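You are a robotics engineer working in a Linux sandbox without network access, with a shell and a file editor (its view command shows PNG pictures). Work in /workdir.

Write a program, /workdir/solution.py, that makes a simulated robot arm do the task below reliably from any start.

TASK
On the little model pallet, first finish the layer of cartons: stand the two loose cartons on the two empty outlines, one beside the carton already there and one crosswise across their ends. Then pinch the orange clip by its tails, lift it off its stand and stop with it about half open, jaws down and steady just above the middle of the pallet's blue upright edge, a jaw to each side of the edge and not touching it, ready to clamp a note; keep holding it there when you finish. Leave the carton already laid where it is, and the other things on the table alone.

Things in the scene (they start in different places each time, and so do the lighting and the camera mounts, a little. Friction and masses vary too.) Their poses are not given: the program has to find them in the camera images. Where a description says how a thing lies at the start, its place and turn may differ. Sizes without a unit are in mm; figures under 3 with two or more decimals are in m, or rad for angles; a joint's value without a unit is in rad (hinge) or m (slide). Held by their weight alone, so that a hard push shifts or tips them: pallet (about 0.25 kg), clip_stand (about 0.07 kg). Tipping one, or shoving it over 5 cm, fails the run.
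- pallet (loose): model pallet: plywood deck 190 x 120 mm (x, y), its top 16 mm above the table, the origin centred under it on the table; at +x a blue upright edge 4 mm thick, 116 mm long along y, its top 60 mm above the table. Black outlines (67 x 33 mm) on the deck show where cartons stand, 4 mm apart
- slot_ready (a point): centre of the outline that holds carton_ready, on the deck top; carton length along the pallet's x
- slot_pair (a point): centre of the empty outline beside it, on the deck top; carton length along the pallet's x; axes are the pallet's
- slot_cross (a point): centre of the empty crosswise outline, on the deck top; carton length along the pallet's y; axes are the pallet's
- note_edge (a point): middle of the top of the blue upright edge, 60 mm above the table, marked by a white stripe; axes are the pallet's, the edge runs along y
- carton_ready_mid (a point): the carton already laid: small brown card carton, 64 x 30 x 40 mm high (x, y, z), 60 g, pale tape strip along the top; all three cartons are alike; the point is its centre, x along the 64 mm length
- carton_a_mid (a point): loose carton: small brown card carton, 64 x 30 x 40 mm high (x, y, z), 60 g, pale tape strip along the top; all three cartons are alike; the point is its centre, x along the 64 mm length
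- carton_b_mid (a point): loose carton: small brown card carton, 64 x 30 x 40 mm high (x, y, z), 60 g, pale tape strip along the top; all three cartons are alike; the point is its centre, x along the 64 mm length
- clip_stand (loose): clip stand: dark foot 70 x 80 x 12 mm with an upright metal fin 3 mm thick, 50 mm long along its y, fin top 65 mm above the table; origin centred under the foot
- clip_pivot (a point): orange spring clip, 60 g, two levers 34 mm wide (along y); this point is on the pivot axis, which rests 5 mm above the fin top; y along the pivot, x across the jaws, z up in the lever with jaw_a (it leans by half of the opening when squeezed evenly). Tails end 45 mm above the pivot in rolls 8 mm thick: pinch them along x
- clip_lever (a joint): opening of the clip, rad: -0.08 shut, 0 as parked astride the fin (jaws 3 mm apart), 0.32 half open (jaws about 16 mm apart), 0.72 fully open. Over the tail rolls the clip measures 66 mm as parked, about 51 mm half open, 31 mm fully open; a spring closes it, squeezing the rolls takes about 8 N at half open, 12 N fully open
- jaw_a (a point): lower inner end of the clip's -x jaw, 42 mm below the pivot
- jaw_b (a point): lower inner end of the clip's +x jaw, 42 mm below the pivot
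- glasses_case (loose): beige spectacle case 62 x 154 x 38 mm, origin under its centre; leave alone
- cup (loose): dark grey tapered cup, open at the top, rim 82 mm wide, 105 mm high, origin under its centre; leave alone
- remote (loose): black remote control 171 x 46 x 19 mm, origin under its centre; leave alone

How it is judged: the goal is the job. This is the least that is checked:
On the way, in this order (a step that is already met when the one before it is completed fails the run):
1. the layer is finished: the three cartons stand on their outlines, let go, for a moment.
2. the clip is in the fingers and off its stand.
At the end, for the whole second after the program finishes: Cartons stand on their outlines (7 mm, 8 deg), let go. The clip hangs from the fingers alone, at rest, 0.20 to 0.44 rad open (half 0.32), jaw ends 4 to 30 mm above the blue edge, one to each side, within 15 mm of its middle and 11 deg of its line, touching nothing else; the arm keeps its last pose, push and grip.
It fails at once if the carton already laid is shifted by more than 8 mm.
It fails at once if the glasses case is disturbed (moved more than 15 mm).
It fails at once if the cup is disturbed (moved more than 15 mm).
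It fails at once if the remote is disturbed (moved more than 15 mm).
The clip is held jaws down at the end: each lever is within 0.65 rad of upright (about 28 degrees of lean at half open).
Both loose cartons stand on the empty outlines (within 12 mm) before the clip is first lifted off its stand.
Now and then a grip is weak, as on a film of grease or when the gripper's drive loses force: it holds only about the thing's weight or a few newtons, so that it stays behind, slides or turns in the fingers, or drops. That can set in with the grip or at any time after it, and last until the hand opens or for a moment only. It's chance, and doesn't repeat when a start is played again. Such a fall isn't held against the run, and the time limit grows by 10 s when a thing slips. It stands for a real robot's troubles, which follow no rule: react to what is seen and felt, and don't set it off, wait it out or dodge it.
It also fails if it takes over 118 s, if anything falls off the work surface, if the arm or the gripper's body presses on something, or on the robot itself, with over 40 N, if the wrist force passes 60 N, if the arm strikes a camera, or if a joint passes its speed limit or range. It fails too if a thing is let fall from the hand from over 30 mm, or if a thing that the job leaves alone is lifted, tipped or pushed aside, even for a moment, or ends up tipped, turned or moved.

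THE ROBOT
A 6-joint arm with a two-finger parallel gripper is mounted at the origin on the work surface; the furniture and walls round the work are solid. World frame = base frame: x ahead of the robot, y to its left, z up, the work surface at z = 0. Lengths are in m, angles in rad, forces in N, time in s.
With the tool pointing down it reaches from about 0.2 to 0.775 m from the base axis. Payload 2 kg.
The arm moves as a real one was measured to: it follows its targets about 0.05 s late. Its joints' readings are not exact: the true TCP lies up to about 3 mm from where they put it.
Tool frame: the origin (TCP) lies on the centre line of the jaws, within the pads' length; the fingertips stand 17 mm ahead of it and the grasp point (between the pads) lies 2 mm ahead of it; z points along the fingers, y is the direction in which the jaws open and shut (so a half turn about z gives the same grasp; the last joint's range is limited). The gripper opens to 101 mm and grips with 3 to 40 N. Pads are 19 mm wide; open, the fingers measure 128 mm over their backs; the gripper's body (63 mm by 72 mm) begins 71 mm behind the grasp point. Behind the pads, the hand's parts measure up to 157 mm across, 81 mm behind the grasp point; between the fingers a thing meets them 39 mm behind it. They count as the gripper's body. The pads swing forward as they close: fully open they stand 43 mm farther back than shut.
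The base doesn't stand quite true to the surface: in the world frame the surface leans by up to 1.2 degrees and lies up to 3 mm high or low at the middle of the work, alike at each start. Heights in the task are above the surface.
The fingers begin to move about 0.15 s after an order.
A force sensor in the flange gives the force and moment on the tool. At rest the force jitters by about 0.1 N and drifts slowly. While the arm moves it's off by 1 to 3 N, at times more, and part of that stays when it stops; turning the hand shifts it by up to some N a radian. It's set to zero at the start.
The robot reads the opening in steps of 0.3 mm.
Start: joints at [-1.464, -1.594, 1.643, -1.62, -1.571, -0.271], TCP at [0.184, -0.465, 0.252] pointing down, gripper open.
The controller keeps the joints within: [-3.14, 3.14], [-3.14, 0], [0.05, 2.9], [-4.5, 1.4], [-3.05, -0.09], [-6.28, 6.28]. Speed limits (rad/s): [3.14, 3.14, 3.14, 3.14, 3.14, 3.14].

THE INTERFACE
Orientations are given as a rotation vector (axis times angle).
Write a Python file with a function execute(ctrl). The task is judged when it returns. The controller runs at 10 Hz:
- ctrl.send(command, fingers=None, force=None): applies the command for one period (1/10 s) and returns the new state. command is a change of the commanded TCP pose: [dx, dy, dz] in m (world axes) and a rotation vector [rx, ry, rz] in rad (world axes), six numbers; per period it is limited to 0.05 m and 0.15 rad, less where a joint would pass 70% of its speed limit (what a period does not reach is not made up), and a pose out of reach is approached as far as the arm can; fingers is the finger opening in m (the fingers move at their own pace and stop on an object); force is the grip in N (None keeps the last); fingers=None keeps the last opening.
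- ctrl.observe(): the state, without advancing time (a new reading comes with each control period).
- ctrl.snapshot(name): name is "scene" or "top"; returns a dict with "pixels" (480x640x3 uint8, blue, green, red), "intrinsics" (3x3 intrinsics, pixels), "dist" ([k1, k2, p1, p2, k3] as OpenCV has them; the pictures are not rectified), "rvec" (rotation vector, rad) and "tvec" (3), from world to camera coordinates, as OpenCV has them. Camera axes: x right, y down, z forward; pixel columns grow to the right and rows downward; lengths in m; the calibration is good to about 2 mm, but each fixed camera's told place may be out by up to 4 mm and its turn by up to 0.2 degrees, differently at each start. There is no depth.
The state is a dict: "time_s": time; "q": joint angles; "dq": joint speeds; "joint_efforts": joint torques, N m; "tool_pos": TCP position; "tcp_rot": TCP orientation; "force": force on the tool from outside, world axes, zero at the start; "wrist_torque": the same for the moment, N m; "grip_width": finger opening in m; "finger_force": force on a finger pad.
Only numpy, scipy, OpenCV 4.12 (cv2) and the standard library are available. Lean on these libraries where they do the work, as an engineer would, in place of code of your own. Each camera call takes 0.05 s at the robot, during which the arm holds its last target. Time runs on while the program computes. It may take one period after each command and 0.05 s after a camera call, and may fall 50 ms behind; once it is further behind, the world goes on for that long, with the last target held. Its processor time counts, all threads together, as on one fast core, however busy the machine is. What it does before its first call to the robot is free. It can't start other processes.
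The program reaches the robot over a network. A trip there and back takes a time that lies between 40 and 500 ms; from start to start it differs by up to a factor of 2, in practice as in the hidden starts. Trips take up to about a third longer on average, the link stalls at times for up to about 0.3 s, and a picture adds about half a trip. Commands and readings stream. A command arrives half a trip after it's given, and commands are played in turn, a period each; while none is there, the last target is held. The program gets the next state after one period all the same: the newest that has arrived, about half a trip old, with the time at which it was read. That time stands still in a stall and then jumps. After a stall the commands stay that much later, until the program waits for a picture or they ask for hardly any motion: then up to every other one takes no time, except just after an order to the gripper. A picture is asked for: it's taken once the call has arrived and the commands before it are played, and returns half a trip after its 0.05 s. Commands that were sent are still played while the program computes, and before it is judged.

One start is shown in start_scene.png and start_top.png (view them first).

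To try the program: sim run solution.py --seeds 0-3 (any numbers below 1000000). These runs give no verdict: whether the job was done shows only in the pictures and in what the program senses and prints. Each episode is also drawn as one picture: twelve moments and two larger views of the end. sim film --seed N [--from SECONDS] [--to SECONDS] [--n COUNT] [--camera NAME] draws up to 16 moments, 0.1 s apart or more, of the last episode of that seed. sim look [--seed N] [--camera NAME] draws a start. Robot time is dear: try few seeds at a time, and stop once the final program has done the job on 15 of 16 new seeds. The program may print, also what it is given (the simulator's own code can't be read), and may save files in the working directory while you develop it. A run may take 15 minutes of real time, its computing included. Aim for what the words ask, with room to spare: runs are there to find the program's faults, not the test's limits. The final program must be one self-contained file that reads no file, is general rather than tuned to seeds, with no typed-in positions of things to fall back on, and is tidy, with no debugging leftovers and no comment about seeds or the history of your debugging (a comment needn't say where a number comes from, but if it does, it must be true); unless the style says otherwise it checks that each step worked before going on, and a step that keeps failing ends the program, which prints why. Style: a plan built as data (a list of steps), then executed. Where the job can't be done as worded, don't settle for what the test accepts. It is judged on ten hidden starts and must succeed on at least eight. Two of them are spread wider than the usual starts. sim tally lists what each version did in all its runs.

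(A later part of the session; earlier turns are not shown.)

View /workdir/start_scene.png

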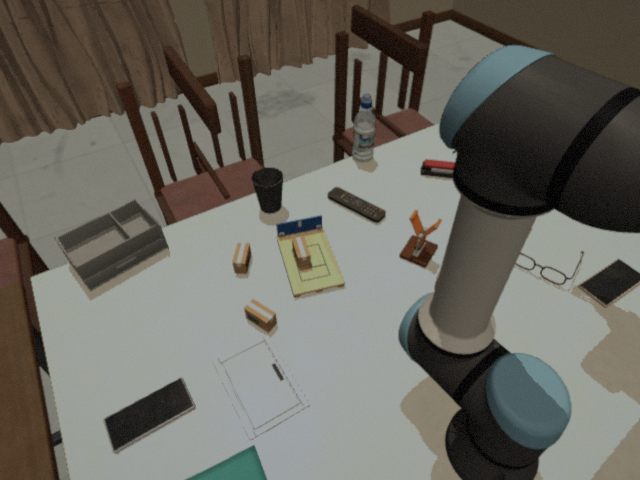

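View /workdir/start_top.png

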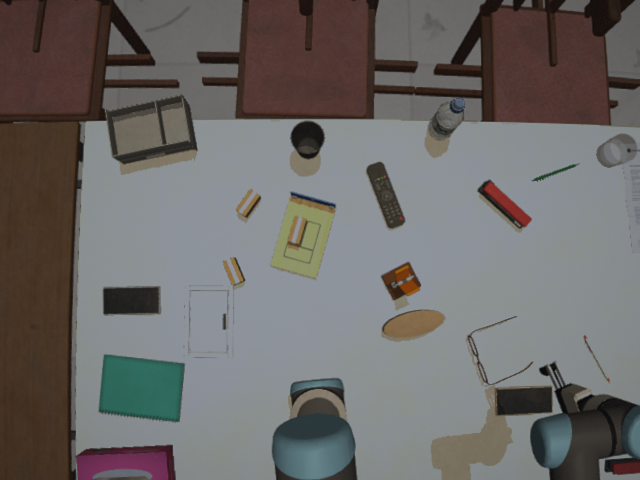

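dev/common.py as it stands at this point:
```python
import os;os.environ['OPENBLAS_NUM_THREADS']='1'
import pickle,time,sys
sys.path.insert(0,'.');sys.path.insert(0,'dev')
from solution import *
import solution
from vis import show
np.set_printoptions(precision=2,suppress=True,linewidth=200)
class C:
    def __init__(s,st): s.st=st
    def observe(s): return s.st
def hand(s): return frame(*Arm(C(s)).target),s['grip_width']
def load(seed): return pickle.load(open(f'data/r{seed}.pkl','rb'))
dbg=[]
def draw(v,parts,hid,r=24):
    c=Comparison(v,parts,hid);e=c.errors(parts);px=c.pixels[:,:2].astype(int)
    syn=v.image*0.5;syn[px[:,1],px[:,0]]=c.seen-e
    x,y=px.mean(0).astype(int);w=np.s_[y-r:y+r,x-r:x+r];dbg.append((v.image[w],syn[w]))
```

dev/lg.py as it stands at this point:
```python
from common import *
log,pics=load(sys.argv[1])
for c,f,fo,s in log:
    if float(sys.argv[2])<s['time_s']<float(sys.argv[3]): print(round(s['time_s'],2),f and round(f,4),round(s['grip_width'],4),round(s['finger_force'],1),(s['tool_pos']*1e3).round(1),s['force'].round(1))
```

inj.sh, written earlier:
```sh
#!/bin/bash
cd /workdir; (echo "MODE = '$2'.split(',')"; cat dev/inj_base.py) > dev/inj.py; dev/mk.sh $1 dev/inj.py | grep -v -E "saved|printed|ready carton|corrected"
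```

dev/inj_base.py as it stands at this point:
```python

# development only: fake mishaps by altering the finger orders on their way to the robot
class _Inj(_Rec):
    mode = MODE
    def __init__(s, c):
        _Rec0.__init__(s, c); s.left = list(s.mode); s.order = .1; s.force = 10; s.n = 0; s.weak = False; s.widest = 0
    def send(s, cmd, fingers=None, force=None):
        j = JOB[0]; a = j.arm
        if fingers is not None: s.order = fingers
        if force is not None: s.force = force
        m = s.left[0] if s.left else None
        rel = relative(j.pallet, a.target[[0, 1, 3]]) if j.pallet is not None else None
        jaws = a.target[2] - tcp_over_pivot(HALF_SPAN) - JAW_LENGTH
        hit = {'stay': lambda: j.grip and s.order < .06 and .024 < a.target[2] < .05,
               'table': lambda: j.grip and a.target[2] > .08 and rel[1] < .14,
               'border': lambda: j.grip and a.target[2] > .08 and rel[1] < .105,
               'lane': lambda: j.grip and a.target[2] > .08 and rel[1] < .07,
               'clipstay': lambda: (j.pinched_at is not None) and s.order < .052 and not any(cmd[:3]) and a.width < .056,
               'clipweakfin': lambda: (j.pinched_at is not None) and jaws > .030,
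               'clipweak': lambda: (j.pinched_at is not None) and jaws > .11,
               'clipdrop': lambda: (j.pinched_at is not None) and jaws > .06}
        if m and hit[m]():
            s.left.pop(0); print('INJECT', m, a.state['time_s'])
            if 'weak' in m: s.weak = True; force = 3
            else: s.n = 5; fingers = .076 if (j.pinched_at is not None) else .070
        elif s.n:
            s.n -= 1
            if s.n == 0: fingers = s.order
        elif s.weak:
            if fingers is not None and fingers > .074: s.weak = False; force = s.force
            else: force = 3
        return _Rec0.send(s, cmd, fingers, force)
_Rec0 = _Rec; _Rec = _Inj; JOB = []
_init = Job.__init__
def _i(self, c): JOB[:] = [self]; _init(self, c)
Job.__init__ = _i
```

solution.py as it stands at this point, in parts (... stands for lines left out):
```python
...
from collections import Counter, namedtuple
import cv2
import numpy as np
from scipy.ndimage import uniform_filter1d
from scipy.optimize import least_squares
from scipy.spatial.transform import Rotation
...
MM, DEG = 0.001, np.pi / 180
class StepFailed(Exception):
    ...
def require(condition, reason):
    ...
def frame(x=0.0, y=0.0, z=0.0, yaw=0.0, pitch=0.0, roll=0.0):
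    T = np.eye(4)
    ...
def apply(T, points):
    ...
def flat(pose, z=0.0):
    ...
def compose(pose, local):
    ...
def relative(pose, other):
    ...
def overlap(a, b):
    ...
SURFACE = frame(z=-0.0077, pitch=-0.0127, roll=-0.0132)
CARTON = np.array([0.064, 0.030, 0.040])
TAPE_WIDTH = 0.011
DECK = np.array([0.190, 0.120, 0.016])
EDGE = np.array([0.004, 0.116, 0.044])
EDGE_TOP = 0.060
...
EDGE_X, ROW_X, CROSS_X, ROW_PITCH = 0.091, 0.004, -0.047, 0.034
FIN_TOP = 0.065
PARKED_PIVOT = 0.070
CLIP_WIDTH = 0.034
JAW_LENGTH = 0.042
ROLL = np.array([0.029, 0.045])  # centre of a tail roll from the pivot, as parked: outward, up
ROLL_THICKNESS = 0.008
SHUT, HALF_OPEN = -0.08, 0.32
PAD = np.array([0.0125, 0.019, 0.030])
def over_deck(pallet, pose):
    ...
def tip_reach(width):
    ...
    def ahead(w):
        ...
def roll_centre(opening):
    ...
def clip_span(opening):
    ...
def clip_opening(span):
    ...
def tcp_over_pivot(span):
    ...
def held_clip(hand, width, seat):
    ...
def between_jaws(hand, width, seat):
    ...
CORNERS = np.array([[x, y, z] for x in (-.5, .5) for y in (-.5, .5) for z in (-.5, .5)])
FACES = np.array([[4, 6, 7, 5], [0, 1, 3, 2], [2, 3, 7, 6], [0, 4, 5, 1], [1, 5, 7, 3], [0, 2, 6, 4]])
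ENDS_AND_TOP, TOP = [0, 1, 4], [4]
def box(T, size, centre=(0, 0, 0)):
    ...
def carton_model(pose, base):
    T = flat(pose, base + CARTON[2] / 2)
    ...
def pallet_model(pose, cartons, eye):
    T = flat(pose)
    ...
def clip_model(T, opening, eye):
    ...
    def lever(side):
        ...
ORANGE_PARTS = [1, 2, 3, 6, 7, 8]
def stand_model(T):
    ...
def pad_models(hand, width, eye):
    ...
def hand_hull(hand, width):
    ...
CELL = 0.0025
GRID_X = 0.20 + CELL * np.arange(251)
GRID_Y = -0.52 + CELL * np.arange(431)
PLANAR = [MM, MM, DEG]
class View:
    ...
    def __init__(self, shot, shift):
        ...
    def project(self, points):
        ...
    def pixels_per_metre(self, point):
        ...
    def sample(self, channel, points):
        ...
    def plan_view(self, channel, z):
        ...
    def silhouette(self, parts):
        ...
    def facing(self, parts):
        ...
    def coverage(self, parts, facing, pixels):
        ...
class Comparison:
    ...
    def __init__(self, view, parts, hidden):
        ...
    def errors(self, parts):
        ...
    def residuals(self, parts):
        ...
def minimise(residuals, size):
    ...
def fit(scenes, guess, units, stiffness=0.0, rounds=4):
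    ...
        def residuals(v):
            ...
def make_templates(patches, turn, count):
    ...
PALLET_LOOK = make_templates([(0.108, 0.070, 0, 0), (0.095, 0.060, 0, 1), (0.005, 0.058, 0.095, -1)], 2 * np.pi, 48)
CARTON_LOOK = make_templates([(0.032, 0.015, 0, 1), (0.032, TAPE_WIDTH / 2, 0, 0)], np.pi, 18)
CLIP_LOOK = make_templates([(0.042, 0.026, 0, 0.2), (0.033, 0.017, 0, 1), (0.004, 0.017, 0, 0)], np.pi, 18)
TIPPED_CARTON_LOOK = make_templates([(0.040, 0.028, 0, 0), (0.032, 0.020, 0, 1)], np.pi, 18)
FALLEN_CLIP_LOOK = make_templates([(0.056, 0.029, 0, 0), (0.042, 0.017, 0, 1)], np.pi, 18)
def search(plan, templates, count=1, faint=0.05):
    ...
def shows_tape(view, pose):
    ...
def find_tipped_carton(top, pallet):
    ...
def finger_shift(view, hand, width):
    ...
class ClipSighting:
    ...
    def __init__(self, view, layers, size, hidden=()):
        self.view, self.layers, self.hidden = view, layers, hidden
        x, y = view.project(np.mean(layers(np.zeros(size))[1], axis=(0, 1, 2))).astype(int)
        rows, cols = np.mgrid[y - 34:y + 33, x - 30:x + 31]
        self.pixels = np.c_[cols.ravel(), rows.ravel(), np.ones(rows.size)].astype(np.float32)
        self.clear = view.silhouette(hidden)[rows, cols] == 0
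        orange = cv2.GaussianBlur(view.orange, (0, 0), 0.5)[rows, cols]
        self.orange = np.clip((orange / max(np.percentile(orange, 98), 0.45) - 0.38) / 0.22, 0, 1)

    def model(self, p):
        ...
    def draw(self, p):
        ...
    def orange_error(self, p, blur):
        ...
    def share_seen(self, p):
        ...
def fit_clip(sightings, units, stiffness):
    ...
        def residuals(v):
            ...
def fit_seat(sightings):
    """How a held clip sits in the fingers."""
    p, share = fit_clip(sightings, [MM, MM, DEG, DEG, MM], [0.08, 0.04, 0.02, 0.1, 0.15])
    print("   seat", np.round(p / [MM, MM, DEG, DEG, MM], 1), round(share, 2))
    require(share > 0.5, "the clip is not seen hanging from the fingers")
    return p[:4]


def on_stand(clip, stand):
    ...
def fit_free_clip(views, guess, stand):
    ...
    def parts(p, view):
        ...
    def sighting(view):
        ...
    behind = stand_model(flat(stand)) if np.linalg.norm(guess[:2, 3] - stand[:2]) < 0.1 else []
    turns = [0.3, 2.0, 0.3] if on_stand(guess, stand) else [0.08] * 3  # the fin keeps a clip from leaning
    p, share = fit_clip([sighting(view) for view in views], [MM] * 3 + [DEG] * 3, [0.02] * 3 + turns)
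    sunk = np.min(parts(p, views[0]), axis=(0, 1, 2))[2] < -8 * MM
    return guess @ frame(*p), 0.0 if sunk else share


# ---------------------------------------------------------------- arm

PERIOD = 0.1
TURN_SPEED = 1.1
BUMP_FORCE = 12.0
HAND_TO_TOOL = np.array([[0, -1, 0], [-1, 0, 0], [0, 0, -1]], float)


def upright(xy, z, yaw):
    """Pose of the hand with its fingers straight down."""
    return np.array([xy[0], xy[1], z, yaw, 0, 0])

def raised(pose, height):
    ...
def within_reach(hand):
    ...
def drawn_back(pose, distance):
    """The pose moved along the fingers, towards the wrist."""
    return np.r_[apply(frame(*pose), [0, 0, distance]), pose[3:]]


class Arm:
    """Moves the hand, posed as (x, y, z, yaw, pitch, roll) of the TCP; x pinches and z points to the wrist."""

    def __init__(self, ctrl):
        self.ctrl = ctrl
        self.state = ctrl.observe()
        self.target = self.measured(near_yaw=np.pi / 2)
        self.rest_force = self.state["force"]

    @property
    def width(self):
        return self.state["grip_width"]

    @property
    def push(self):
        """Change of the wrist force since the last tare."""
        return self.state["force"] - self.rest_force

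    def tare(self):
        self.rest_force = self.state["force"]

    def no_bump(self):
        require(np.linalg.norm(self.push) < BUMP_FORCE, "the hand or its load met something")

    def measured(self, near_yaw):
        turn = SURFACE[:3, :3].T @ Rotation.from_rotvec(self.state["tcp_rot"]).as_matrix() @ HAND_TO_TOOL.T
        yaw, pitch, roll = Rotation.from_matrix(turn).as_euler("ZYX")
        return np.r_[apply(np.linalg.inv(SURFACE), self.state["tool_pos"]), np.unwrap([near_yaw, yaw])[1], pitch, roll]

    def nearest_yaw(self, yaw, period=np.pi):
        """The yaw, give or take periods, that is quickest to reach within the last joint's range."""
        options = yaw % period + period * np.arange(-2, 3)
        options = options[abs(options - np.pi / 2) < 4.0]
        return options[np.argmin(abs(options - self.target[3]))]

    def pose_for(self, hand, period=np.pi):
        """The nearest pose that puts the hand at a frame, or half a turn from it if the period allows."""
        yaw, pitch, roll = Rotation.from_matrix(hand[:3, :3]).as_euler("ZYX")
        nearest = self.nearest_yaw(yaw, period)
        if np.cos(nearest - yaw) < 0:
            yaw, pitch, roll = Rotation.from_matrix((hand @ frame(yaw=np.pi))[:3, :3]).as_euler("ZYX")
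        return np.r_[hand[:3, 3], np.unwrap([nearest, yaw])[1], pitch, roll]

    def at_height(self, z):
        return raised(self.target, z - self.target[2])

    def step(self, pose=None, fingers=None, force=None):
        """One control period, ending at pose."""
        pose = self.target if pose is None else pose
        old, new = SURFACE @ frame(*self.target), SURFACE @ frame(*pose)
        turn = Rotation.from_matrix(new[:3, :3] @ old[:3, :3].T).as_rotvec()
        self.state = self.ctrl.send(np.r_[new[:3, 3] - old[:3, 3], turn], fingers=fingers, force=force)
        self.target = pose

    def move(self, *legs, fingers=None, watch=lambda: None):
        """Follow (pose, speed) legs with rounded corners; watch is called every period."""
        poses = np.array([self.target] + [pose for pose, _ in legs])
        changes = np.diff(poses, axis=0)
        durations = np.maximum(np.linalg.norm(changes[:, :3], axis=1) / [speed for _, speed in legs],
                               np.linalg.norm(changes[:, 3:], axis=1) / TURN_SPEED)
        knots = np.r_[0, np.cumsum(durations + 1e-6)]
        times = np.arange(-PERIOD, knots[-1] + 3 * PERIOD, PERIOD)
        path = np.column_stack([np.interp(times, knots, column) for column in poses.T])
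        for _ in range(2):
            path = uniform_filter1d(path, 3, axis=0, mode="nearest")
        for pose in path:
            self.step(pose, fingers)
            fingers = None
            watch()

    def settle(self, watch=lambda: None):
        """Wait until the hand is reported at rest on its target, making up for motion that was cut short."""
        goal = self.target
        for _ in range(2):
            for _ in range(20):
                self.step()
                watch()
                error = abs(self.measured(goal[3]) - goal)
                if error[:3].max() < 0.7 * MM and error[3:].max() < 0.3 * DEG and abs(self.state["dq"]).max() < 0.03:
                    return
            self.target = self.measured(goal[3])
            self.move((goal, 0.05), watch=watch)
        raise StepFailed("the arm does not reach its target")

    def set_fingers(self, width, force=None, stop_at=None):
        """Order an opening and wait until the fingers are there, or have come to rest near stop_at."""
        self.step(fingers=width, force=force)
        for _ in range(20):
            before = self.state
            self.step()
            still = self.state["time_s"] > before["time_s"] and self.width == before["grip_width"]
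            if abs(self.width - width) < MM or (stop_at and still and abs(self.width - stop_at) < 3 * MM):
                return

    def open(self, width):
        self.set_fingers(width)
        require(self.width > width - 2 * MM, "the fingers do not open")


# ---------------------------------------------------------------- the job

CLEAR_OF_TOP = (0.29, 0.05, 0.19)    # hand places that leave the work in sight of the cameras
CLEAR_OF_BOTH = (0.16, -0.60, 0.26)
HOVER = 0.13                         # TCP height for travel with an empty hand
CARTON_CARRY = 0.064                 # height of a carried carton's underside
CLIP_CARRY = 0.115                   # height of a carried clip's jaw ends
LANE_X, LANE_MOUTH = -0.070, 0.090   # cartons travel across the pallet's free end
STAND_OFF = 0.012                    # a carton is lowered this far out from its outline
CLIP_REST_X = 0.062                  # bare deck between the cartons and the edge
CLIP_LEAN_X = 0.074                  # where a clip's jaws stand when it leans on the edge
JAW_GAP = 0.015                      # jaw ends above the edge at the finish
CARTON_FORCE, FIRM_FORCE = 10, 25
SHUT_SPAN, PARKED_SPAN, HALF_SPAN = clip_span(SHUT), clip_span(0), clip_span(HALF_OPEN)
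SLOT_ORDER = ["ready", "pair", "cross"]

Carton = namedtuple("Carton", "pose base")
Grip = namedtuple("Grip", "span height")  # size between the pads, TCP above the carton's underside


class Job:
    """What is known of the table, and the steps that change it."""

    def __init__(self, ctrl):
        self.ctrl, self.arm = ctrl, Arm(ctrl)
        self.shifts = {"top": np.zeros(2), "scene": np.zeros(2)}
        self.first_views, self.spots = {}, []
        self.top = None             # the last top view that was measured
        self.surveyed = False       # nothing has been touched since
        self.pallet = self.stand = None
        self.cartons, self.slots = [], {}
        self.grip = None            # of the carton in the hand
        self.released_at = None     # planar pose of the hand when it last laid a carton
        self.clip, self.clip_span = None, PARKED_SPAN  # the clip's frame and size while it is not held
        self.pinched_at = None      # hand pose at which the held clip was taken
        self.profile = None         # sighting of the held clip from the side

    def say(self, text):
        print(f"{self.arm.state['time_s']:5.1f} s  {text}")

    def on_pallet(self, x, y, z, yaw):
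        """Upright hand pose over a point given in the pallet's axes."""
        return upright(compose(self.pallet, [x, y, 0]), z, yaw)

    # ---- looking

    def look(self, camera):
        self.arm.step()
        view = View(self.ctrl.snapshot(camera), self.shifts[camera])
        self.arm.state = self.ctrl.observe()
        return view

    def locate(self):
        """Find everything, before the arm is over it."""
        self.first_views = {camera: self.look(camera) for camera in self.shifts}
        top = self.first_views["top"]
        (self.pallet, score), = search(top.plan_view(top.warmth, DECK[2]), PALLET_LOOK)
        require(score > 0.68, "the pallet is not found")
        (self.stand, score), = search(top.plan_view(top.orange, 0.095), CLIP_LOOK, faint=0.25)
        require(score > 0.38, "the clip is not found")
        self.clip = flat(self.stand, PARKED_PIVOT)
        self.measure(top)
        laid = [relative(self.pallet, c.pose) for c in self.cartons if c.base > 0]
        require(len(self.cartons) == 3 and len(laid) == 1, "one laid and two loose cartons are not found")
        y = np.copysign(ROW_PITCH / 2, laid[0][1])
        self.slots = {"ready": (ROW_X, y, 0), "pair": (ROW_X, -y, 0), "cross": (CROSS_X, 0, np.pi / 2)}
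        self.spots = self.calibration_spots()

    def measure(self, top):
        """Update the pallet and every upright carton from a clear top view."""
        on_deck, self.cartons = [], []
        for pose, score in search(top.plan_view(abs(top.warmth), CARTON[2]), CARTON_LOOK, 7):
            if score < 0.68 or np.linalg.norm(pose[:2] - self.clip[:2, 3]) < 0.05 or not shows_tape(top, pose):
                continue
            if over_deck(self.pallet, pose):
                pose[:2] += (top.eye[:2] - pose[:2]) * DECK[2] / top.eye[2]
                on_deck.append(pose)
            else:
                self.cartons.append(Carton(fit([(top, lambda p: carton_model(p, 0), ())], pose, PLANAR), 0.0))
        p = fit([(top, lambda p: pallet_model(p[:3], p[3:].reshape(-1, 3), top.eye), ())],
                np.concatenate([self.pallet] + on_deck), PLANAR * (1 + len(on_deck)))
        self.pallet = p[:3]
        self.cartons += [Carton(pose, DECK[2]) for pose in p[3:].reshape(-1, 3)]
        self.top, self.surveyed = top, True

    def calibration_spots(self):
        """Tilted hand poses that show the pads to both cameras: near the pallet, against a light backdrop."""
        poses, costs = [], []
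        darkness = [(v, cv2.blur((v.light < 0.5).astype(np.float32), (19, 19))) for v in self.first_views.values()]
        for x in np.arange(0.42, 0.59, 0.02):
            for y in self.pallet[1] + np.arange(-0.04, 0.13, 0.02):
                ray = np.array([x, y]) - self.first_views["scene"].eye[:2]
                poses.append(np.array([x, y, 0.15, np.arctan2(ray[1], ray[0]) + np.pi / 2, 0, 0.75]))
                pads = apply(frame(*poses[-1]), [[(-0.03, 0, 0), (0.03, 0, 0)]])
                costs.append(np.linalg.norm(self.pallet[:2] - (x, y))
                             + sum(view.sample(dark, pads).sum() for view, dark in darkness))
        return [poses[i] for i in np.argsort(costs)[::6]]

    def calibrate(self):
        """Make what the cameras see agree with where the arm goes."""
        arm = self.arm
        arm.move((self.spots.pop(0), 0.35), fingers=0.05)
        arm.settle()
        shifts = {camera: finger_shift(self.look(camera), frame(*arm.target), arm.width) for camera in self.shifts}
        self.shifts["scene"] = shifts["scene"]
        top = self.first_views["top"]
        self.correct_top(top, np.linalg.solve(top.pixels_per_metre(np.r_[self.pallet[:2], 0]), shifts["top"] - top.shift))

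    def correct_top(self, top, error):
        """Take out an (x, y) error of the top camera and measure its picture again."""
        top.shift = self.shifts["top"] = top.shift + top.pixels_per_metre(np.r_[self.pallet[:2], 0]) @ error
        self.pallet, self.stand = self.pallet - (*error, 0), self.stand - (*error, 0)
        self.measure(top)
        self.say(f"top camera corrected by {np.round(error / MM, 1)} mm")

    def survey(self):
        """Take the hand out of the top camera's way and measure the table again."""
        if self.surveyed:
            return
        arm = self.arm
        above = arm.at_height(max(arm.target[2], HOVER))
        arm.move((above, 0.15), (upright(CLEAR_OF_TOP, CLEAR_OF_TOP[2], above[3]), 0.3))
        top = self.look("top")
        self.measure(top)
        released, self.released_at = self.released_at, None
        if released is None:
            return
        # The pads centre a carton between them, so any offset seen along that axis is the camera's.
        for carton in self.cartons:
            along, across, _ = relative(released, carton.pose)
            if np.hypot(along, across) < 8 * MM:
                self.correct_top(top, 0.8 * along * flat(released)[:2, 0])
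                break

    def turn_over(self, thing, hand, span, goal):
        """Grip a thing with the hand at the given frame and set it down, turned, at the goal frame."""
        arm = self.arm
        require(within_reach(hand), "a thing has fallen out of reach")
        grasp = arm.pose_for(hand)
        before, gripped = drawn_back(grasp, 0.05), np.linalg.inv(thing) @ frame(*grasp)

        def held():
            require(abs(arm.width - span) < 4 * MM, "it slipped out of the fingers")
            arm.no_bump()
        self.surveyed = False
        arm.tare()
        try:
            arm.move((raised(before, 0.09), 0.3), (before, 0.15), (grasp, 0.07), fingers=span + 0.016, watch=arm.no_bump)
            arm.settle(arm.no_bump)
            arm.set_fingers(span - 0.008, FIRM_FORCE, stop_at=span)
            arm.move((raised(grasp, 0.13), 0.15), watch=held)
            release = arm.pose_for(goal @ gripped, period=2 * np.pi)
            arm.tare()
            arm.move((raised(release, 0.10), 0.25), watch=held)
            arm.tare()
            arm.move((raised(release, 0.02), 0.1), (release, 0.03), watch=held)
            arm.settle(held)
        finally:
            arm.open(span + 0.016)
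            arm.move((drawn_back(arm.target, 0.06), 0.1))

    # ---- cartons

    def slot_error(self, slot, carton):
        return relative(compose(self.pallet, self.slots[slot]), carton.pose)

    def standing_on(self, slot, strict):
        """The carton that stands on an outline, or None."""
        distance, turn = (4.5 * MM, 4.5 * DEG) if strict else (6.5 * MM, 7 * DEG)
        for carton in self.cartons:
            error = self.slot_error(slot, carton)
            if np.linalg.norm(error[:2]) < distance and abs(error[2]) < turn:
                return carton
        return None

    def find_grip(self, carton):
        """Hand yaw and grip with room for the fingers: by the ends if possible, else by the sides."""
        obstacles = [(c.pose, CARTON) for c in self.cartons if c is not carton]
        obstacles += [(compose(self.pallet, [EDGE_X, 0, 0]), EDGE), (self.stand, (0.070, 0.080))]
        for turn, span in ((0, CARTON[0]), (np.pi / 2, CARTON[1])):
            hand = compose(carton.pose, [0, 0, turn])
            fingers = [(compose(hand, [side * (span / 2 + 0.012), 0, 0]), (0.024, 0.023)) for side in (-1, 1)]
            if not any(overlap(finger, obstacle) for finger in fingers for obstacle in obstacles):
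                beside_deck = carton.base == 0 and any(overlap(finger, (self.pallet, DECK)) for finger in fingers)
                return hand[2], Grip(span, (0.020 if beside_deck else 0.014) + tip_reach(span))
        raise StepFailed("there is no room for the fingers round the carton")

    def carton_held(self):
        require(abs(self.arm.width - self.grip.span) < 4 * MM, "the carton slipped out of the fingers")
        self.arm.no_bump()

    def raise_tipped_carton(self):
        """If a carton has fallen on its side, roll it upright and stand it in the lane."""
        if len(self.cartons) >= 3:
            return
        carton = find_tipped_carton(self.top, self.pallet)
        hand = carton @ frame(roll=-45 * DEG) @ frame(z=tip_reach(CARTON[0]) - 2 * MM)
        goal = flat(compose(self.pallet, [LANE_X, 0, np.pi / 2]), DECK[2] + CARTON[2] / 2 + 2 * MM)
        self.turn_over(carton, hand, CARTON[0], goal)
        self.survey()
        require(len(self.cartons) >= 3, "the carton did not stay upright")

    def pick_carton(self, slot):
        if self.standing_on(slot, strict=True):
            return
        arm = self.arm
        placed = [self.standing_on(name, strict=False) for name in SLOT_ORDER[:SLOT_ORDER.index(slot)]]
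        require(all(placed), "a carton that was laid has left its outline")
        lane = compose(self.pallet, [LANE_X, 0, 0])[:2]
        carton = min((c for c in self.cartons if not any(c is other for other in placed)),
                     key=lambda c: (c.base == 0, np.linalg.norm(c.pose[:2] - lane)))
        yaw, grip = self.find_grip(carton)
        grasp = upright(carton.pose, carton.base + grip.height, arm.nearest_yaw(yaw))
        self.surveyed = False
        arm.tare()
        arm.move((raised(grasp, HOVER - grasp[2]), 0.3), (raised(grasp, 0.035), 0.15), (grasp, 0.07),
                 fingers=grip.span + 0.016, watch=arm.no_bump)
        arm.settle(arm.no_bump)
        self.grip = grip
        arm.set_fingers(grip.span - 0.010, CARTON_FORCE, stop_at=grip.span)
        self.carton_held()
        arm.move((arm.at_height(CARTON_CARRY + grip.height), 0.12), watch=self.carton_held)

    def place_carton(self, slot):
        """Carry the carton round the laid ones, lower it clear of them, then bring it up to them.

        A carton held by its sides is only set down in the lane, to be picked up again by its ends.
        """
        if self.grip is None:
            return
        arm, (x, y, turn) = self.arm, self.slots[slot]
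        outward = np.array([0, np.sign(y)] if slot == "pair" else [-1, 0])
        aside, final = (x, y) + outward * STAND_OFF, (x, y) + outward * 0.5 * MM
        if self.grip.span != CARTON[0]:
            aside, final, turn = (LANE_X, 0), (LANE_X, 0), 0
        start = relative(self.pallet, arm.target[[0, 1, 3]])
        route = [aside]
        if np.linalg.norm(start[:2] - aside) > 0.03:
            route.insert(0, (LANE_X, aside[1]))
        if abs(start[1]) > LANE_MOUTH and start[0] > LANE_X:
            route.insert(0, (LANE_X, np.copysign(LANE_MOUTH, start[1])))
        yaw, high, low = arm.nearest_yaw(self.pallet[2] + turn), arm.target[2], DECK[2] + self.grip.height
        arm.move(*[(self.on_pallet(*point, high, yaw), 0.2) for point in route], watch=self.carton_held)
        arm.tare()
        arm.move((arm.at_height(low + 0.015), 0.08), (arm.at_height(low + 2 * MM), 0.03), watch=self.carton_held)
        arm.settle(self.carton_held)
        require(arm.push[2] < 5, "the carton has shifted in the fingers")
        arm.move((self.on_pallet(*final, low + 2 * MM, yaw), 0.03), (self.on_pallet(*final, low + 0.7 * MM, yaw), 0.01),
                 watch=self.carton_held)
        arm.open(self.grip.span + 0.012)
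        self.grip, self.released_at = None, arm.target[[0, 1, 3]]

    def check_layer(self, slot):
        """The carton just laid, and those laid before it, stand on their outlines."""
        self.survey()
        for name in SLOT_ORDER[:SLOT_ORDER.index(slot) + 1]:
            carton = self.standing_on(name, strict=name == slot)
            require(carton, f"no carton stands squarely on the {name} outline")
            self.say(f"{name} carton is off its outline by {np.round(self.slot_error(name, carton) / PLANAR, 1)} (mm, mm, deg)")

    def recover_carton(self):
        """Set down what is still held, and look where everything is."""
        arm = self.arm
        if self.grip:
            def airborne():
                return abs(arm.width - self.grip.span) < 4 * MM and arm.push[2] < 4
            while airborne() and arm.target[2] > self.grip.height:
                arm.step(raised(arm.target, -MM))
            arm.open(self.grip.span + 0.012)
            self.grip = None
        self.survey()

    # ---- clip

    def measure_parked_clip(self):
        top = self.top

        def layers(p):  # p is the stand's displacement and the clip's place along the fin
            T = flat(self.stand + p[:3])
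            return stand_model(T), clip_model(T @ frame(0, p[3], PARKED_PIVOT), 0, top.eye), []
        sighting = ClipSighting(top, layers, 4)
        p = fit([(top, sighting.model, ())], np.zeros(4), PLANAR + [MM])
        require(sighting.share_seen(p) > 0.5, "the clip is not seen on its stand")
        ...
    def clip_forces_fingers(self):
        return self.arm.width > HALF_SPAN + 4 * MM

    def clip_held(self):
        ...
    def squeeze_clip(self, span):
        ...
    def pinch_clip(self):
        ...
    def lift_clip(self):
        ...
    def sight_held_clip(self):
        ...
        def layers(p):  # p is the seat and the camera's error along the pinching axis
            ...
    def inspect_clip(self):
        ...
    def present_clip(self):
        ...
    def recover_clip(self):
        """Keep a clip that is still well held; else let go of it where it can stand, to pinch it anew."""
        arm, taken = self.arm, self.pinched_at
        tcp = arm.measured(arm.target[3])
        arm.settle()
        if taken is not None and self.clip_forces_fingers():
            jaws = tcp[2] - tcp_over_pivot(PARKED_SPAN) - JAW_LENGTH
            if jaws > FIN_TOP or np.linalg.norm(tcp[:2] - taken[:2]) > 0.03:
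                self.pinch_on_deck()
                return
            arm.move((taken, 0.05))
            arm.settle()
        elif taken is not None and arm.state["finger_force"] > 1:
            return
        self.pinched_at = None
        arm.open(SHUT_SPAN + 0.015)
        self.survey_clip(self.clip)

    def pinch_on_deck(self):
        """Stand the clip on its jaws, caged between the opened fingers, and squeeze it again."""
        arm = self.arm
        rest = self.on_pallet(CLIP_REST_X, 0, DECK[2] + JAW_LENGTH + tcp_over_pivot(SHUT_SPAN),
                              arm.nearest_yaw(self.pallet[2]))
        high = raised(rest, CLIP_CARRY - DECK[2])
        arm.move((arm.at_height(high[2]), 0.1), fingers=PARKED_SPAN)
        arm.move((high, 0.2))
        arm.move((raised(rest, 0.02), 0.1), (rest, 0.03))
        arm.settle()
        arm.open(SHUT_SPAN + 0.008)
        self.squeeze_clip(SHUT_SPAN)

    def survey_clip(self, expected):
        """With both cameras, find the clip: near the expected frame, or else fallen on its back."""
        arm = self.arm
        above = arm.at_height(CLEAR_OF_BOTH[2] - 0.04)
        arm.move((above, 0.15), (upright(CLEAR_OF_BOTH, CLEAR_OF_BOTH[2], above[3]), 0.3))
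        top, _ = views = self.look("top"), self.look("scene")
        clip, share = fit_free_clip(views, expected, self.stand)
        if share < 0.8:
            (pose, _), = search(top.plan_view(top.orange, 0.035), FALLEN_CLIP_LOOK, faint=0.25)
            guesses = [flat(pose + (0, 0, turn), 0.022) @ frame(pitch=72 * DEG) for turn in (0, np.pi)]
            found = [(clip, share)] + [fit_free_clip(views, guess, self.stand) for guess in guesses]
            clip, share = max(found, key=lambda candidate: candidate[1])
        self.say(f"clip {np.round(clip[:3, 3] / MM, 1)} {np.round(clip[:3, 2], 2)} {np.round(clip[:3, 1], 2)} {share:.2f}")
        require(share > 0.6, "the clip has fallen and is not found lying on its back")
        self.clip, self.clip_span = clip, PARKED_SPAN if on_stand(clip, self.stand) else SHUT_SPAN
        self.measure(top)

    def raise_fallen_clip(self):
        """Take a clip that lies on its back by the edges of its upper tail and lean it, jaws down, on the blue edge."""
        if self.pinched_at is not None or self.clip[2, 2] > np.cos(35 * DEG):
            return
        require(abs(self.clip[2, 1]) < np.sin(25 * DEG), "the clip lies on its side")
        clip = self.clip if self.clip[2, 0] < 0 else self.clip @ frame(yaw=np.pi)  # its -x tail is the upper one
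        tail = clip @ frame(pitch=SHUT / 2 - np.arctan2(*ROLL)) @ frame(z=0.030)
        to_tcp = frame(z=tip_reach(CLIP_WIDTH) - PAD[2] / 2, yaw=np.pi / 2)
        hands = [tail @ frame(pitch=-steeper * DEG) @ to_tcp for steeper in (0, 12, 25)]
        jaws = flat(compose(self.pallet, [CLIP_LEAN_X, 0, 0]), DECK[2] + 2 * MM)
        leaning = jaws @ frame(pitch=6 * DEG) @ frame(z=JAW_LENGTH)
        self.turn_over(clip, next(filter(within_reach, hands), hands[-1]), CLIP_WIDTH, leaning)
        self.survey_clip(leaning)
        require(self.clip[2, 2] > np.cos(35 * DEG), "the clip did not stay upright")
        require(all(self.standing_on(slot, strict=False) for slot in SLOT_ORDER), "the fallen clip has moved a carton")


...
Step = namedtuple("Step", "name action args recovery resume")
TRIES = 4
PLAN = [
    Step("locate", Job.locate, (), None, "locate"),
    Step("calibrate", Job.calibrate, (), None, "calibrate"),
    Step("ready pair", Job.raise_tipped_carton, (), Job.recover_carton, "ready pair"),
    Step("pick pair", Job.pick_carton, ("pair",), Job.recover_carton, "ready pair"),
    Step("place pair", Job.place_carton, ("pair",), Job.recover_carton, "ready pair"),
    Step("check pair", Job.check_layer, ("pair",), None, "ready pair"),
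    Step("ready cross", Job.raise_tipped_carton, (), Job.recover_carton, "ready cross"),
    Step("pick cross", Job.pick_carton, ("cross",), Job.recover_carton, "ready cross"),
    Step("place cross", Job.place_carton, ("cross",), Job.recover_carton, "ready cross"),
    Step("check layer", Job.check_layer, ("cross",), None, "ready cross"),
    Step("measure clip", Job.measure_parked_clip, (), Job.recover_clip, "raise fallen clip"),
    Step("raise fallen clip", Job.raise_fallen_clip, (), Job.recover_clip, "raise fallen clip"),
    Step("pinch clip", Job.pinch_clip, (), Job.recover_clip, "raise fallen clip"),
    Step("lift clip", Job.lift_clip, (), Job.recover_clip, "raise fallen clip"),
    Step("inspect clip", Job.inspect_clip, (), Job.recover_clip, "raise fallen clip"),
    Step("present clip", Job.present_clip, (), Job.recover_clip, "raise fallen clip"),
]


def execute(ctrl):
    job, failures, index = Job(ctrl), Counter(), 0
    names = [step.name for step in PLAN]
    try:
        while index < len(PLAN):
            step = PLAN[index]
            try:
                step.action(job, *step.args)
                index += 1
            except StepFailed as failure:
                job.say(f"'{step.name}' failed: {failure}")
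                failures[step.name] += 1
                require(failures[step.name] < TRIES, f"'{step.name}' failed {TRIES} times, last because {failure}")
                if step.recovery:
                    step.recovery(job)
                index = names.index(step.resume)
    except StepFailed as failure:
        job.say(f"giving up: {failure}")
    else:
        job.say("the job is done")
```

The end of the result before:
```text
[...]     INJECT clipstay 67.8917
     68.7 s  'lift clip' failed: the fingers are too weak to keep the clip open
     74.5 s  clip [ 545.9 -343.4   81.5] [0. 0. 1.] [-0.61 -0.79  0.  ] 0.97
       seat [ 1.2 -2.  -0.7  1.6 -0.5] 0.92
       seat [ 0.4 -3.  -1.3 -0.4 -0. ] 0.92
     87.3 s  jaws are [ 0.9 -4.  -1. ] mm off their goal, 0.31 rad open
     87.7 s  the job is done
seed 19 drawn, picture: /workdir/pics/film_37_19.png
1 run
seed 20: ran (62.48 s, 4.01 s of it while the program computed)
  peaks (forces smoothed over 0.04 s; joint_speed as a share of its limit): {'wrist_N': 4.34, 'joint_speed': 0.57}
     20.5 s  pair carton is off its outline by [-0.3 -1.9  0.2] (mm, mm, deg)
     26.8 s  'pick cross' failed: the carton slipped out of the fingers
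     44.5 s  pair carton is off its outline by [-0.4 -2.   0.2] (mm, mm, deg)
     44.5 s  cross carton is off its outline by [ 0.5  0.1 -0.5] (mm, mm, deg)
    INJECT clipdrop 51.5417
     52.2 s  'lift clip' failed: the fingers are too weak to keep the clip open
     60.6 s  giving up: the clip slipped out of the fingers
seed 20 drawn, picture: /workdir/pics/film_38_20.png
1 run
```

```bash
cd /workdir; python3 - <<'E'
t=open('solution.py').read()
def rep(a,b):
    global t
    assert t.count(a)==1,a
    t=t.replace(a,b)
a=t.index("def execute")
t=t[:a]+'''def execute(ctrl):
    job, failures = Job(ctrl), Counter()
    names = [step.name for step in PLAN]
    index, failed = 0, False
    while index < len(PLAN):
        step = PLAN[index]
        try:
            if failed:
                if step.recovery:
                    step.recovery(job)
                index, failed = names.index(step.resume), False
            else:
                step.action(job, *step.args)
                index += 1
        except StepFailed as failure:
            failed = True
            failures[step.name] += 1
            job.say(f"'{step.name}' failed: {failure}")
            if failures[step.name] == TRIES:
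                job.say(f"giving up: '{step.name}' has failed {TRIES} times")
                return
    job.say("the job is done")
'''
rep('''        if taken is not None and self.clip_forces_fingers():
            jaws''','''        if taken is not None and self.clip_forces_fingers() and arm.width < SHUT_SPAN + 3 * MM:
            jaws''')
rep("        return self.arm.width > HALF_SPAN + 4 * MM","        return HALF_SPAN + 4 * MM < self.arm.width < SHUT_SPAN + 3 * MM")
rep(" and arm.width < SHUT_SPAN + 3 * MM:",":")
open('solution.py','w').write(t)
s=open('dev/inj_base.py').read().replace("s.n = 5; fingers = .076","s.n = 4; fingers = .080")
open('dev/inj_base.py','w').write(s)
E
dev/inj.sh 20-21 clipdrop
```

```text
seed 20: ran (65.63 s, 6.48 s of it while the program computed)
  peaks (forces smoothed over 0.04 s; joint_speed as a share of its limit): {'wrist_N': 4.51, 'joint_speed': 0.57}
     21.1 s  pair carton is off its outline by [-0.3 -1.9  0.1] (mm, mm, deg)
     35.6 s  pair carton is off its outline by [-0.5 -2.   0.2] (mm, mm, deg)
     35.6 s  cross carton is off its outline by [ 0.5 -0.   0. ] (mm, mm, deg)
    INJECT clipdrop 42.65
     43.4 s  'lift clip' failed: the fingers are too weak to keep the clip open
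     51.8 s  'lift clip' failed: the clip slipped out of the fingers
     58.4 s  clip [ 424.6 -351.5   -8.1] [ 0.01 -0.1   1.  ] [-0.03  0.99  0.1 ] 0.00
     58.4 s  'lift clip' failed: the clip has fallen and is not found lying on its back
     62.6 s  clip [ 424.7 -351.6   -8.1] [ 0.01 -0.09  1.  ] [-0.03  1.    0.09] 0.00
     62.6 s  'lift clip' failed: the clip has fallen and is not found lying on its back
     62.6 s  giving up: 'lift clip' has failed 4 times
seed 21: ran (104.86 s, 7.97 s of it while the program computed)
  peaks (forces smoothed over 0.04 s; joint_speed as a share of its limit): {'wrist_N': 4.24, 'joint_speed': 0.47}
     10.5 s  'pick pair' failed: the carton slipped out of the fingers
     26.7 s  pair carton is off its outline by [-0.5 -0.4  0.1] (mm, mm, deg)
     32.6 s  'pick cross' failed: the carton slipped out of the fingers
     49.6 s  pair carton is off its outline by [-0.3 -0.8  0.1] (mm, mm, deg)
     49.6 s  cross carton is off its outline by [-0.3  1.6  0. ] (mm, mm, deg)
    INJECT clipdrop 56.7417
     57.3 s  'lift clip' failed: the fingers are too weak to keep the clip open
     64.6 s  'lift clip' failed: the clip slipped out of the fingers
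     70.4 s  clip [ 413.3 -290.1   18.4] [-0.92  0.17  0.36] [-0.19 -0.98 -0.01] 0.81
     90.1 s  clip [ 662.8 -116.6   54.6] [ 0.12 -0.03  0.99] [ 0.24  0.97 -0.  ] 0.96
       seat [-0.1  0.5  3.1 -0.4 -1.1] 0.97
       seat [ 0.4  2.1  3.1 -0.1 -1.1] 0.96
    102.9 s  jaws are [-0.1  1.   2.1] mm off their goal, 0.31 rad open
    103.3 s  the job is done
seed 20 drawn, picture: /workdir/pics/film_40_20.png
seed 21 drawn, picture: /workdir/pics/film_40_21.png
2 run
```

```bash
cd /workdir; python3 - <<'E'
import sys;sys.path.insert(0,'dev')
from common import *
log,pics=load(20);ims=[]
for n,p,s in pics[-2:]:
    v=View(p,np.zeros(2));x,y=v.project([.43,-.33,.03]).astype(int);w=np.s_[y-60:y+60,x-60:x+60]
    ims+=[cv2.resize(p['pixels'][w],None,fx=4,fy=4,interpolation=2),cv2.resize(np.dstack([np.clip(v.orange[w]*220,0,255).astype(np.uint8)]*3),None,fx=4,fy=4)]
cv2.imwrite('pics/b.png',np.hstack(ims))
top=View(pics[-2][1],np.zeros(2));print(search(top.plan_view(top.orange,.035),FALLEN_CLIP_LOOK,3,faint=.25))
E
python3 dev/lg.py 21 9.3 10.7; python3 dev/lg.py 21 31.4 32.8
```

View /workdir/pics/b.png

```text
[(array([ 0.3 , -0.29,  2.79]), 0.4108392596244812), (array([ 0.55, -0.09,  0.  ]), 0.23290807008743286), (array([ 0.44, -0.03,  1.57]), 0.22610785067081451)]
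9.32 None 0.0676 0.0 [496.4 167.1  14.8] [-0.2  0.4  0.3]
9.38 None 0.0638 11.6 [496.5 167.1  14.9] [-0.9  0.4  1.5]
9.53 None 0.0638 11.7 [496.5 167.1  14.9] [-0.2  0.7  2.1]
9.57 None 0.0638 11.6 [496.5 167.1  14.9] [ 0.2 -0.   0.8]
9.74 None 0.0638 3.8 [496.4 167.1  14.8] [0.3 0.7 0.9]
9.83 None 0.0638 3.8 [496.4 167.1  14.8] [-0.3  0.3  0.7]
9.83 None 0.0638 3.8 [496.4 167.1  14.8] [-0.3  0.3  0.7]
9.83 None 0.0638 3.8 [496.4 167.1  14.8] [-0.3  0.3  0.7]
10.09 None 0.0638 3.3 [496.2 167.2  18.5] [ 0.1  0.4 -0. ]
10.22 None 0.0638 3.8 [496.4 167.2  20.2] [-0.4  0.2 -0.1]
10.34 None 0.0638 3.8 [496.  167.2  26.4] [-0.1  0.5 -0.9]
10.44 None 0.0638 3.8 [496.  167.4  36.7] [ 0.3  0.2 -0.7]
10.5 None 0.06 0.0 [496.  167.5  43.5] [-0.6 -0.4 -0.9]
10.64 0.076 0.0539 0.0 [495.9 167.7  59.9] [-0.4  1.1  0.5]
31.45 None 0.0667 0.0 [590.7 305.9  14.1] [-0.  -1.3 -0.3]
31.58 None 0.0638 11.8 [590.8 305.9  14.2] [ 0.2 -1.2  1.3]
31.67 None 0.0638 11.8 [590.8 305.9  14.2] [ 0.4 -1.5  0.8]
31.78 None 0.0641 1.2 [590.8 305.9  14.1] [ 0.  -1.6  0.3]
31.88 None 0.0641 1.1 [590.8 305.9  14.1] [ 0.2 -1.1  0.4]
31.98 None 0.0641 1.0 [590.8 305.9  14.1] [-0.2 -1.3  0.2]
32.08 None 0.0641 0.9 [590.7 305.8  14.6] [-0.2 -1.1 -0.1]
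32.17 None 0.0641 1.0 [590.6 305.9  16.6] [-0.4 -1.2 -0.3]
32.27 None 0.0641 1.0 [590.4 305.9  21.7] [-0.4 -1.5 -1.2]
32.34 None 0.0641 1.1 [590.4 306.   27.3] [-1.  -1.  -1.6]
32.43 None 0.0638 1.0 [590.4 306.2  37. ] [-0.2 -1.2 -1.1]
32.58 None 0.0539 0.0 [590.3 306.4  54.6] [ 0.3 -1.2 -0.7]
32.66 0.076 0.0539 0.0 [590.2 306.5  62.6] [ 0.8 -0.8  0.2]
32.75 None 0.0539 0.0 [590.2 306.7  70.5] [ 0.  -1.4  0.5]
```

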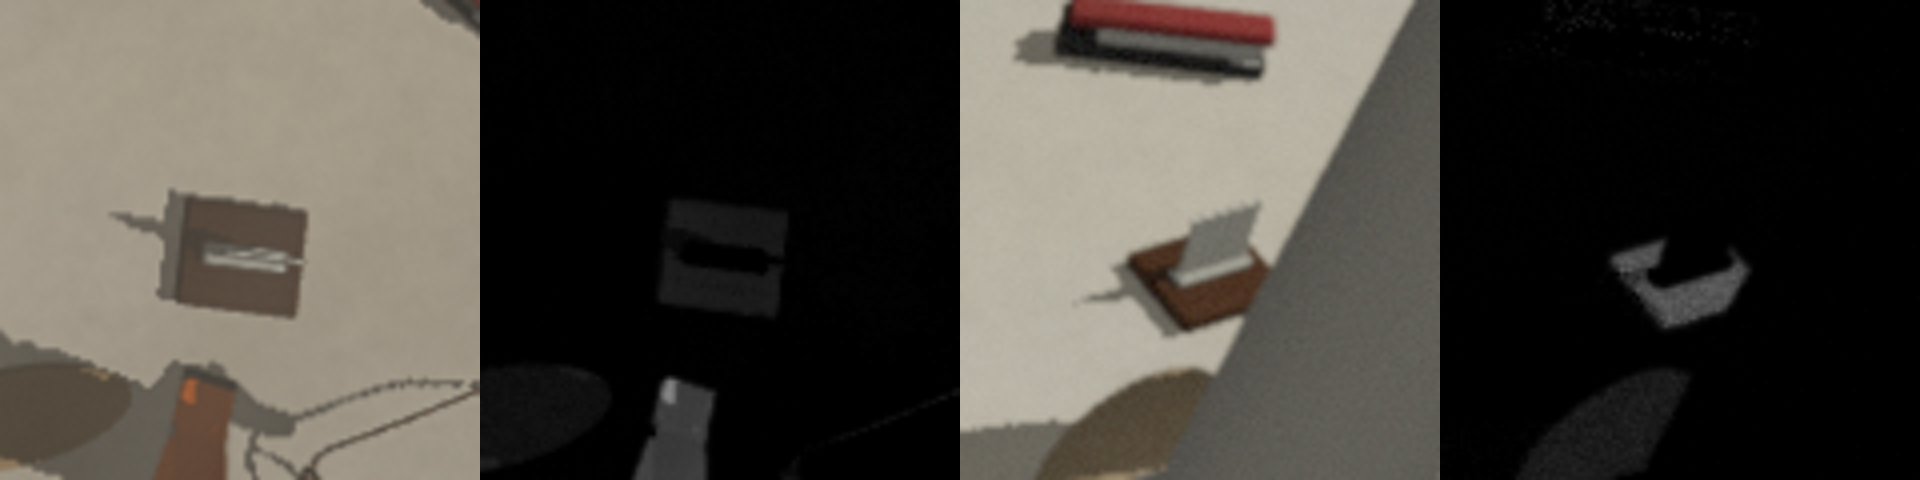

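```bash
cd /workdir; python3 - <<'E'
t=open('solution.py').read()
def rep(a,b):
    global t
    assert t.count(a)==1,a
    t=t.replace(a,b)
# gripping: close only a little past the thing
a=t.index("    def set_fingers(self");b=t.index("# ---------------------------------------------------------------- the job")
t=t[:a]+'''    def set_fingers(self, width, force=None, within=MM):
        """Order an opening and wait, for a while, until the fingers are at rest near it."""
        self.step(fingers=width, force=force)
        for _ in range(20):
            before = self.state
            self.step()
            still = self.state["time_s"] > before["time_s"] and self.width == before["grip_width"]
            if still and abs(self.width - width) < within:
                return

    def open(self, width):
        self.set_fingers(width)
        require(self.width > width - 2 * MM, "the fingers do not open")

    def grip(self, span, force):
        """Close only just past the thing's size, so that the fingers can't land on it if it drops."""
        self.set_fingers(span - 1.8 * MM, force, within=4 * MM)

    def holds(self, span):
        return self.width < span + 4 * MM and (self.width > span - MM or self.state["finger_force"] > TOUCH_FORCE)


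'''+t[b:]
rep("BUMP_FORCE = 12.0\n","BUMP_FORCE = 12.0   # at the wrist\nTOUCH_FORCE = 0.3   # on a pad\n")
rep('require(abs(arm.width - span) < 4 * MM, "it slipped out of the fingers")','require(arm.holds(span), "it slipped out of the fingers")')
rep("arm.set_fingers(span - 0.008, FIRM_FORCE, stop_at=span)","arm.grip(span, FIRM_FORCE)")
rep('''            arm.move((raised(release, 0.10), 0.25), watch=held)
''','''            arm.move((raised(release, 0.10), 0.25), watch=held)
            arm.settle(held)
''')
rep('''Grip = namedtuple("Grip", "span height")  # size between the pads, TCP above the carton's underside''',
'''Grip = namedtuple("Grip", "pose span height")  # of the hand; between the pads; TCP above the carton's underside''')
rep('"""Hand yaw and grip with room','"""A grip with room')
rep('''                return hand[2], Grip(span, (0.020 if beside_deck else 0.014) + tip_reach(span))''',
'''                height = (0.020 if beside_deck else 0.014) + tip_reach(span)
                return Grip(upright(hand, carton.base + height, self.arm.nearest_yaw(hand[2])), span, height)''')
rep('require(abs(self.arm.width - self.grip.span) < 4 * MM, "the carton slipped out of the fingers")\n        self.arm.no_bump()\n',
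'''require(self.arm.holds(self.grip.span), "the carton slipped out of the fingers")
        self.arm.no_bump()

    def carton_held_firmly(self):
        self.carton_held()
        require(self.arm.state["finger_force"] > CARTON_FORCE / 2, "the grip on the carton is weak")
''')
a=t.index("        yaw, grip = self.find_grip(carton)");b=t.index("    def place_carton")
t=t[:a]+'''        grip = self.find_grip(carton)
        require(within_reach(frame(*grip.pose)), "a carton is out of reach")
        self.surveyed = False
        arm.tare()
        arm.move((raised(grip.pose, HOVER - grip.pose[2]), 0.3), (raised(grip.pose, 0.035), 0.15), (grip.pose, 0.07),
                 fingers=grip.span + 0.016, watch=arm.no_bump)
        arm.settle(arm.no_bump)
        self.grip = grip
        arm.grip(grip.span, CARTON_FORCE)
        self.carton_held_firmly()
        arm.move((arm.at_height(CARTON_CARRY + grip.height), 0.12), watch=self.carton_held_firmly)

'''+t[b:]
rep('''for point in route], watch=self.carton_held)
''','''for point in route], watch=self.carton_held)
        arm.settle(self.carton_held)
''')
a=t.index("    def recover_carton");b=t.index("    # ---- clip\n")
t=t[:a]+'''    def recover_carton(self):
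        """Let go, first putting a carton that still hangs in the fingers back; then look where everything is."""
        arm, grip = self.arm, self.grip
        if grip:
            arm.settle()
            if arm.holds(grip.span) and arm.push[2] < 4:
                if np.linalg.norm(arm.target[:2] - grip.pose[:2]) > MM:
                    high = CARTON_CARRY + grip.height
                    arm.move((arm.at_height(high), 0.1))
                    arm.move((raised(grip.pose, high - grip.pose[2]), 0.2))
                    arm.settle()
                if arm.holds(grip.span):
                    arm.move((raised(grip.pose, MM), 0.05))
            arm.open(grip.span + 0.012)
            self.grip = None
        self.survey()

'''+t[b:]
rep("        return HALF_SPAN + 4 * MM < self.arm.width < SHUT_SPAN + 3 * MM",'        return self.arm.width > HALF_SPAN + 4 * MM and self.arm.state["finger_force"] > TOUCH_FORCE')
rep("            arm.move((taken, 0.05))\n","            arm.move((taken, 0.05), fingers=self.clip_span)\n")
rep('''        high = raised(rest, CLIP_CARRY - DECK[2])
        arm.move((arm.at_height(high[2]), 0.1), fingers=PARKED_SPAN)
        arm.move((high, 0.2))
''','''        high = raised(rest, CLIP_CARRY - DECK[2])

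        def held():
            require(arm.state["finger_force"] > TOUCH_FORCE, "the clip slipped out of the fingers")
        arm.move((arm.at_height(high[2]), 0.1), fingers=PARKED_SPAN, watch=held)
        arm.move((high, 0.2), watch=held)
        arm.settle(held)
''')
a=t.index("    def survey_clip");b=t.index("    def raise_fallen_clip")
t=t[:a]+'''    def survey_clip(self, expected):
        """Find the clip with both cameras; if the arm hides it from one, look again from another place."""
        arm = self.arm
        for place in (CLEAR_OF_FAR_SIDE, CLEAR_OF_TOP):
            above = arm.at_height(max(arm.target[2], 0.21))
            arm.move((above, 0.15), (upright(place, place[2], above[3]), 0.3))
            top, scene = self.look("top"), self.look("scene")
            clip, share = find_clip(top, scene, expected, self.stand)
            if share > 0.6:
                self.clip, self.clip_span = clip, PARKED_SPAN if on_stand(clip, self.stand) else SHUT_SPAN
                self.say(f"the clip is at {np.round(clip[:3, 3] / MM)} mm, {np.arccos(min(clip[2, 2], 1)) / DEG:.0f} deg from upright")
                self.measure(top)
                return
        raise StepFailed("the clip has fallen and is not found lying on its back")

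'''+t[b:]
rep('''# ---------------------------------------------------------------- arm
''','''def find_clip(top, scene, expected, stand):
    """Frame and seen share of the clip: near the expected frame, or else fallen on its back anywhere."""
    found = [fit_free_clip([top, scene], expected, stand)]
    if found[0][1] < 0.8:
        (pose, _), = search(top.plan_view(top.orange, 0.035), FALLEN_CLIP_LOOK, faint=0.25)
        guesses = [flat(pose + (0, 0, turn), 0.022) @ frame(pitch=72 * DEG) for turn in (0, np.pi)]
        found += [fit_free_clip([top, scene], guess, stand) for guess in guesses]
    return max(found, key=lambda candidate: candidate[1])


# ---------------------------------------------------------------- arm
''')
rep('''CLEAR_OF_TOP = (0.29, 0.05, 0.19)    # hand places that leave the work in sight of the cameras
CLEAR_OF_BOTH = (0.16, -0.60, 0.26)
''','''CLEAR_OF_TOP = (0.29, 0.05, 0.19)    # hand places that leave the work in sight of the cameras
CLEAR_OF_SCENE = (0.16, -0.60, 0.26)
''')
t=t.replace("CLEAR_OF_FAR_SIDE","CLEAR_OF_SCENE")
rep('''    print("   seat", np.round(p / [MM, MM, DEG, DEG, MM], 1), round(share, 2))
''','')
# windows must stay inside the picture
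rep('''        rows, cols = np.mgrid[y - 34:y + 33, x - 30:x + 31]
''','''        require(34 <= y < view.light.shape[0] - 33 and 30 <= x < view.light.shape[1] - 31, "the clip is out of sight")
        rows, cols = np.mgrid[y - 34:y + 33, x - 30:x + 31]
''')
open('solution.py','w').write(t)
s=open('dev/inj_base.py').read().replace("s.order < .06 and","s.order < .063 and")
s=s.replace("               'table':","               'weakpick': lambda: j.grip and s.order < .063 and .024 < a.target[2] < .05,\n               'table':").replace("fingers > .074","fingers > .074")
open('dev/inj_base.py','w').write(s)
E
dev/inj.sh 20 weakpick,clipdrop; dev/inj.sh 22 table,clipweakfin,clipweak
```

```text
seed 20: ran (124.89 s, 10.91 s of it while the program computed)
  peaks (forces smoothed over 0.04 s; joint_speed as a share of its limit): {'wrist_N': 25.17, 'joint_speed': 0.69}
    INJECT weakpick 11.8333
     12.4 s  'pick pair' failed: the grip on the carton is weak
     31.7 s  pair carton is off its outline by [-0.3 -1.9  0.1] (mm, mm, deg)
     42.0 s  'place cross' failed: the hand or its load met something
     47.0 s  'place cross' failed: the arm does not reach its target
     65.1 s  pair carton is off its outline by [-0.3 -2.   0.2] (mm, mm, deg)
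     65.1 s  cross carton is off its outline by [ 0.5  0.8 -0.2] (mm, mm, deg)
    INJECT clipdrop 72.2167
     72.9 s  'lift clip' failed: the fingers are too weak to keep the clip open
     84.7 s  the clip is at [ 336. -306.   17.] mm, 70 deg from upright
    109.3 s  the clip is at [590. -39.  58.] mm, 8 deg from upright
    122.7 s  jaws are [ 0.7 -3.   0. ] mm off their goal, 0.31 rad open
    123.1 s  the job is done
seed 20 drawn, picture: /workdir/pics/film_41_20.png
1 run
seed 22: ran (82.38 s, 6.61 s of it while the program computed)
  peaks (forces smoothed over 0.04 s; joint_speed as a share of its limit): {'wrist_N': 19.13, 'joint_speed': 0.54}
    INJECT table 12.2833
     12.9 s  'place pair' failed: the carton slipped out of the fingers
     30.0 s  pair carton is off its outline by [-0.6 -0.6  0.1] (mm, mm, deg)
     44.1 s  pair carton is off its outline by [-0.1 -0.6  0.2] (mm, mm, deg)
     44.1 s  cross carton is off its outline by [ 0.9  2.5 -0.6] (mm, mm, deg)
    INJECT clipweakfin 50.8583
     51.3 s  'lift clip' failed: the fingers are too weak to keep the clip open
     58.3 s  the clip is at [ 421. -302.   97.] mm, 0 deg from upright
    INJECT clipweak 65.35
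     65.8 s  'inspect clip' failed: the fingers are too weak to keep the clip open
     80.3 s  jaws are [ 0.2 -1.3 -0.1] mm off their goal, 0.31 rad open
     80.7 s  the job is done
seed 22 drawn, picture: /workdir/pics/film_42_22.png
1 run
```

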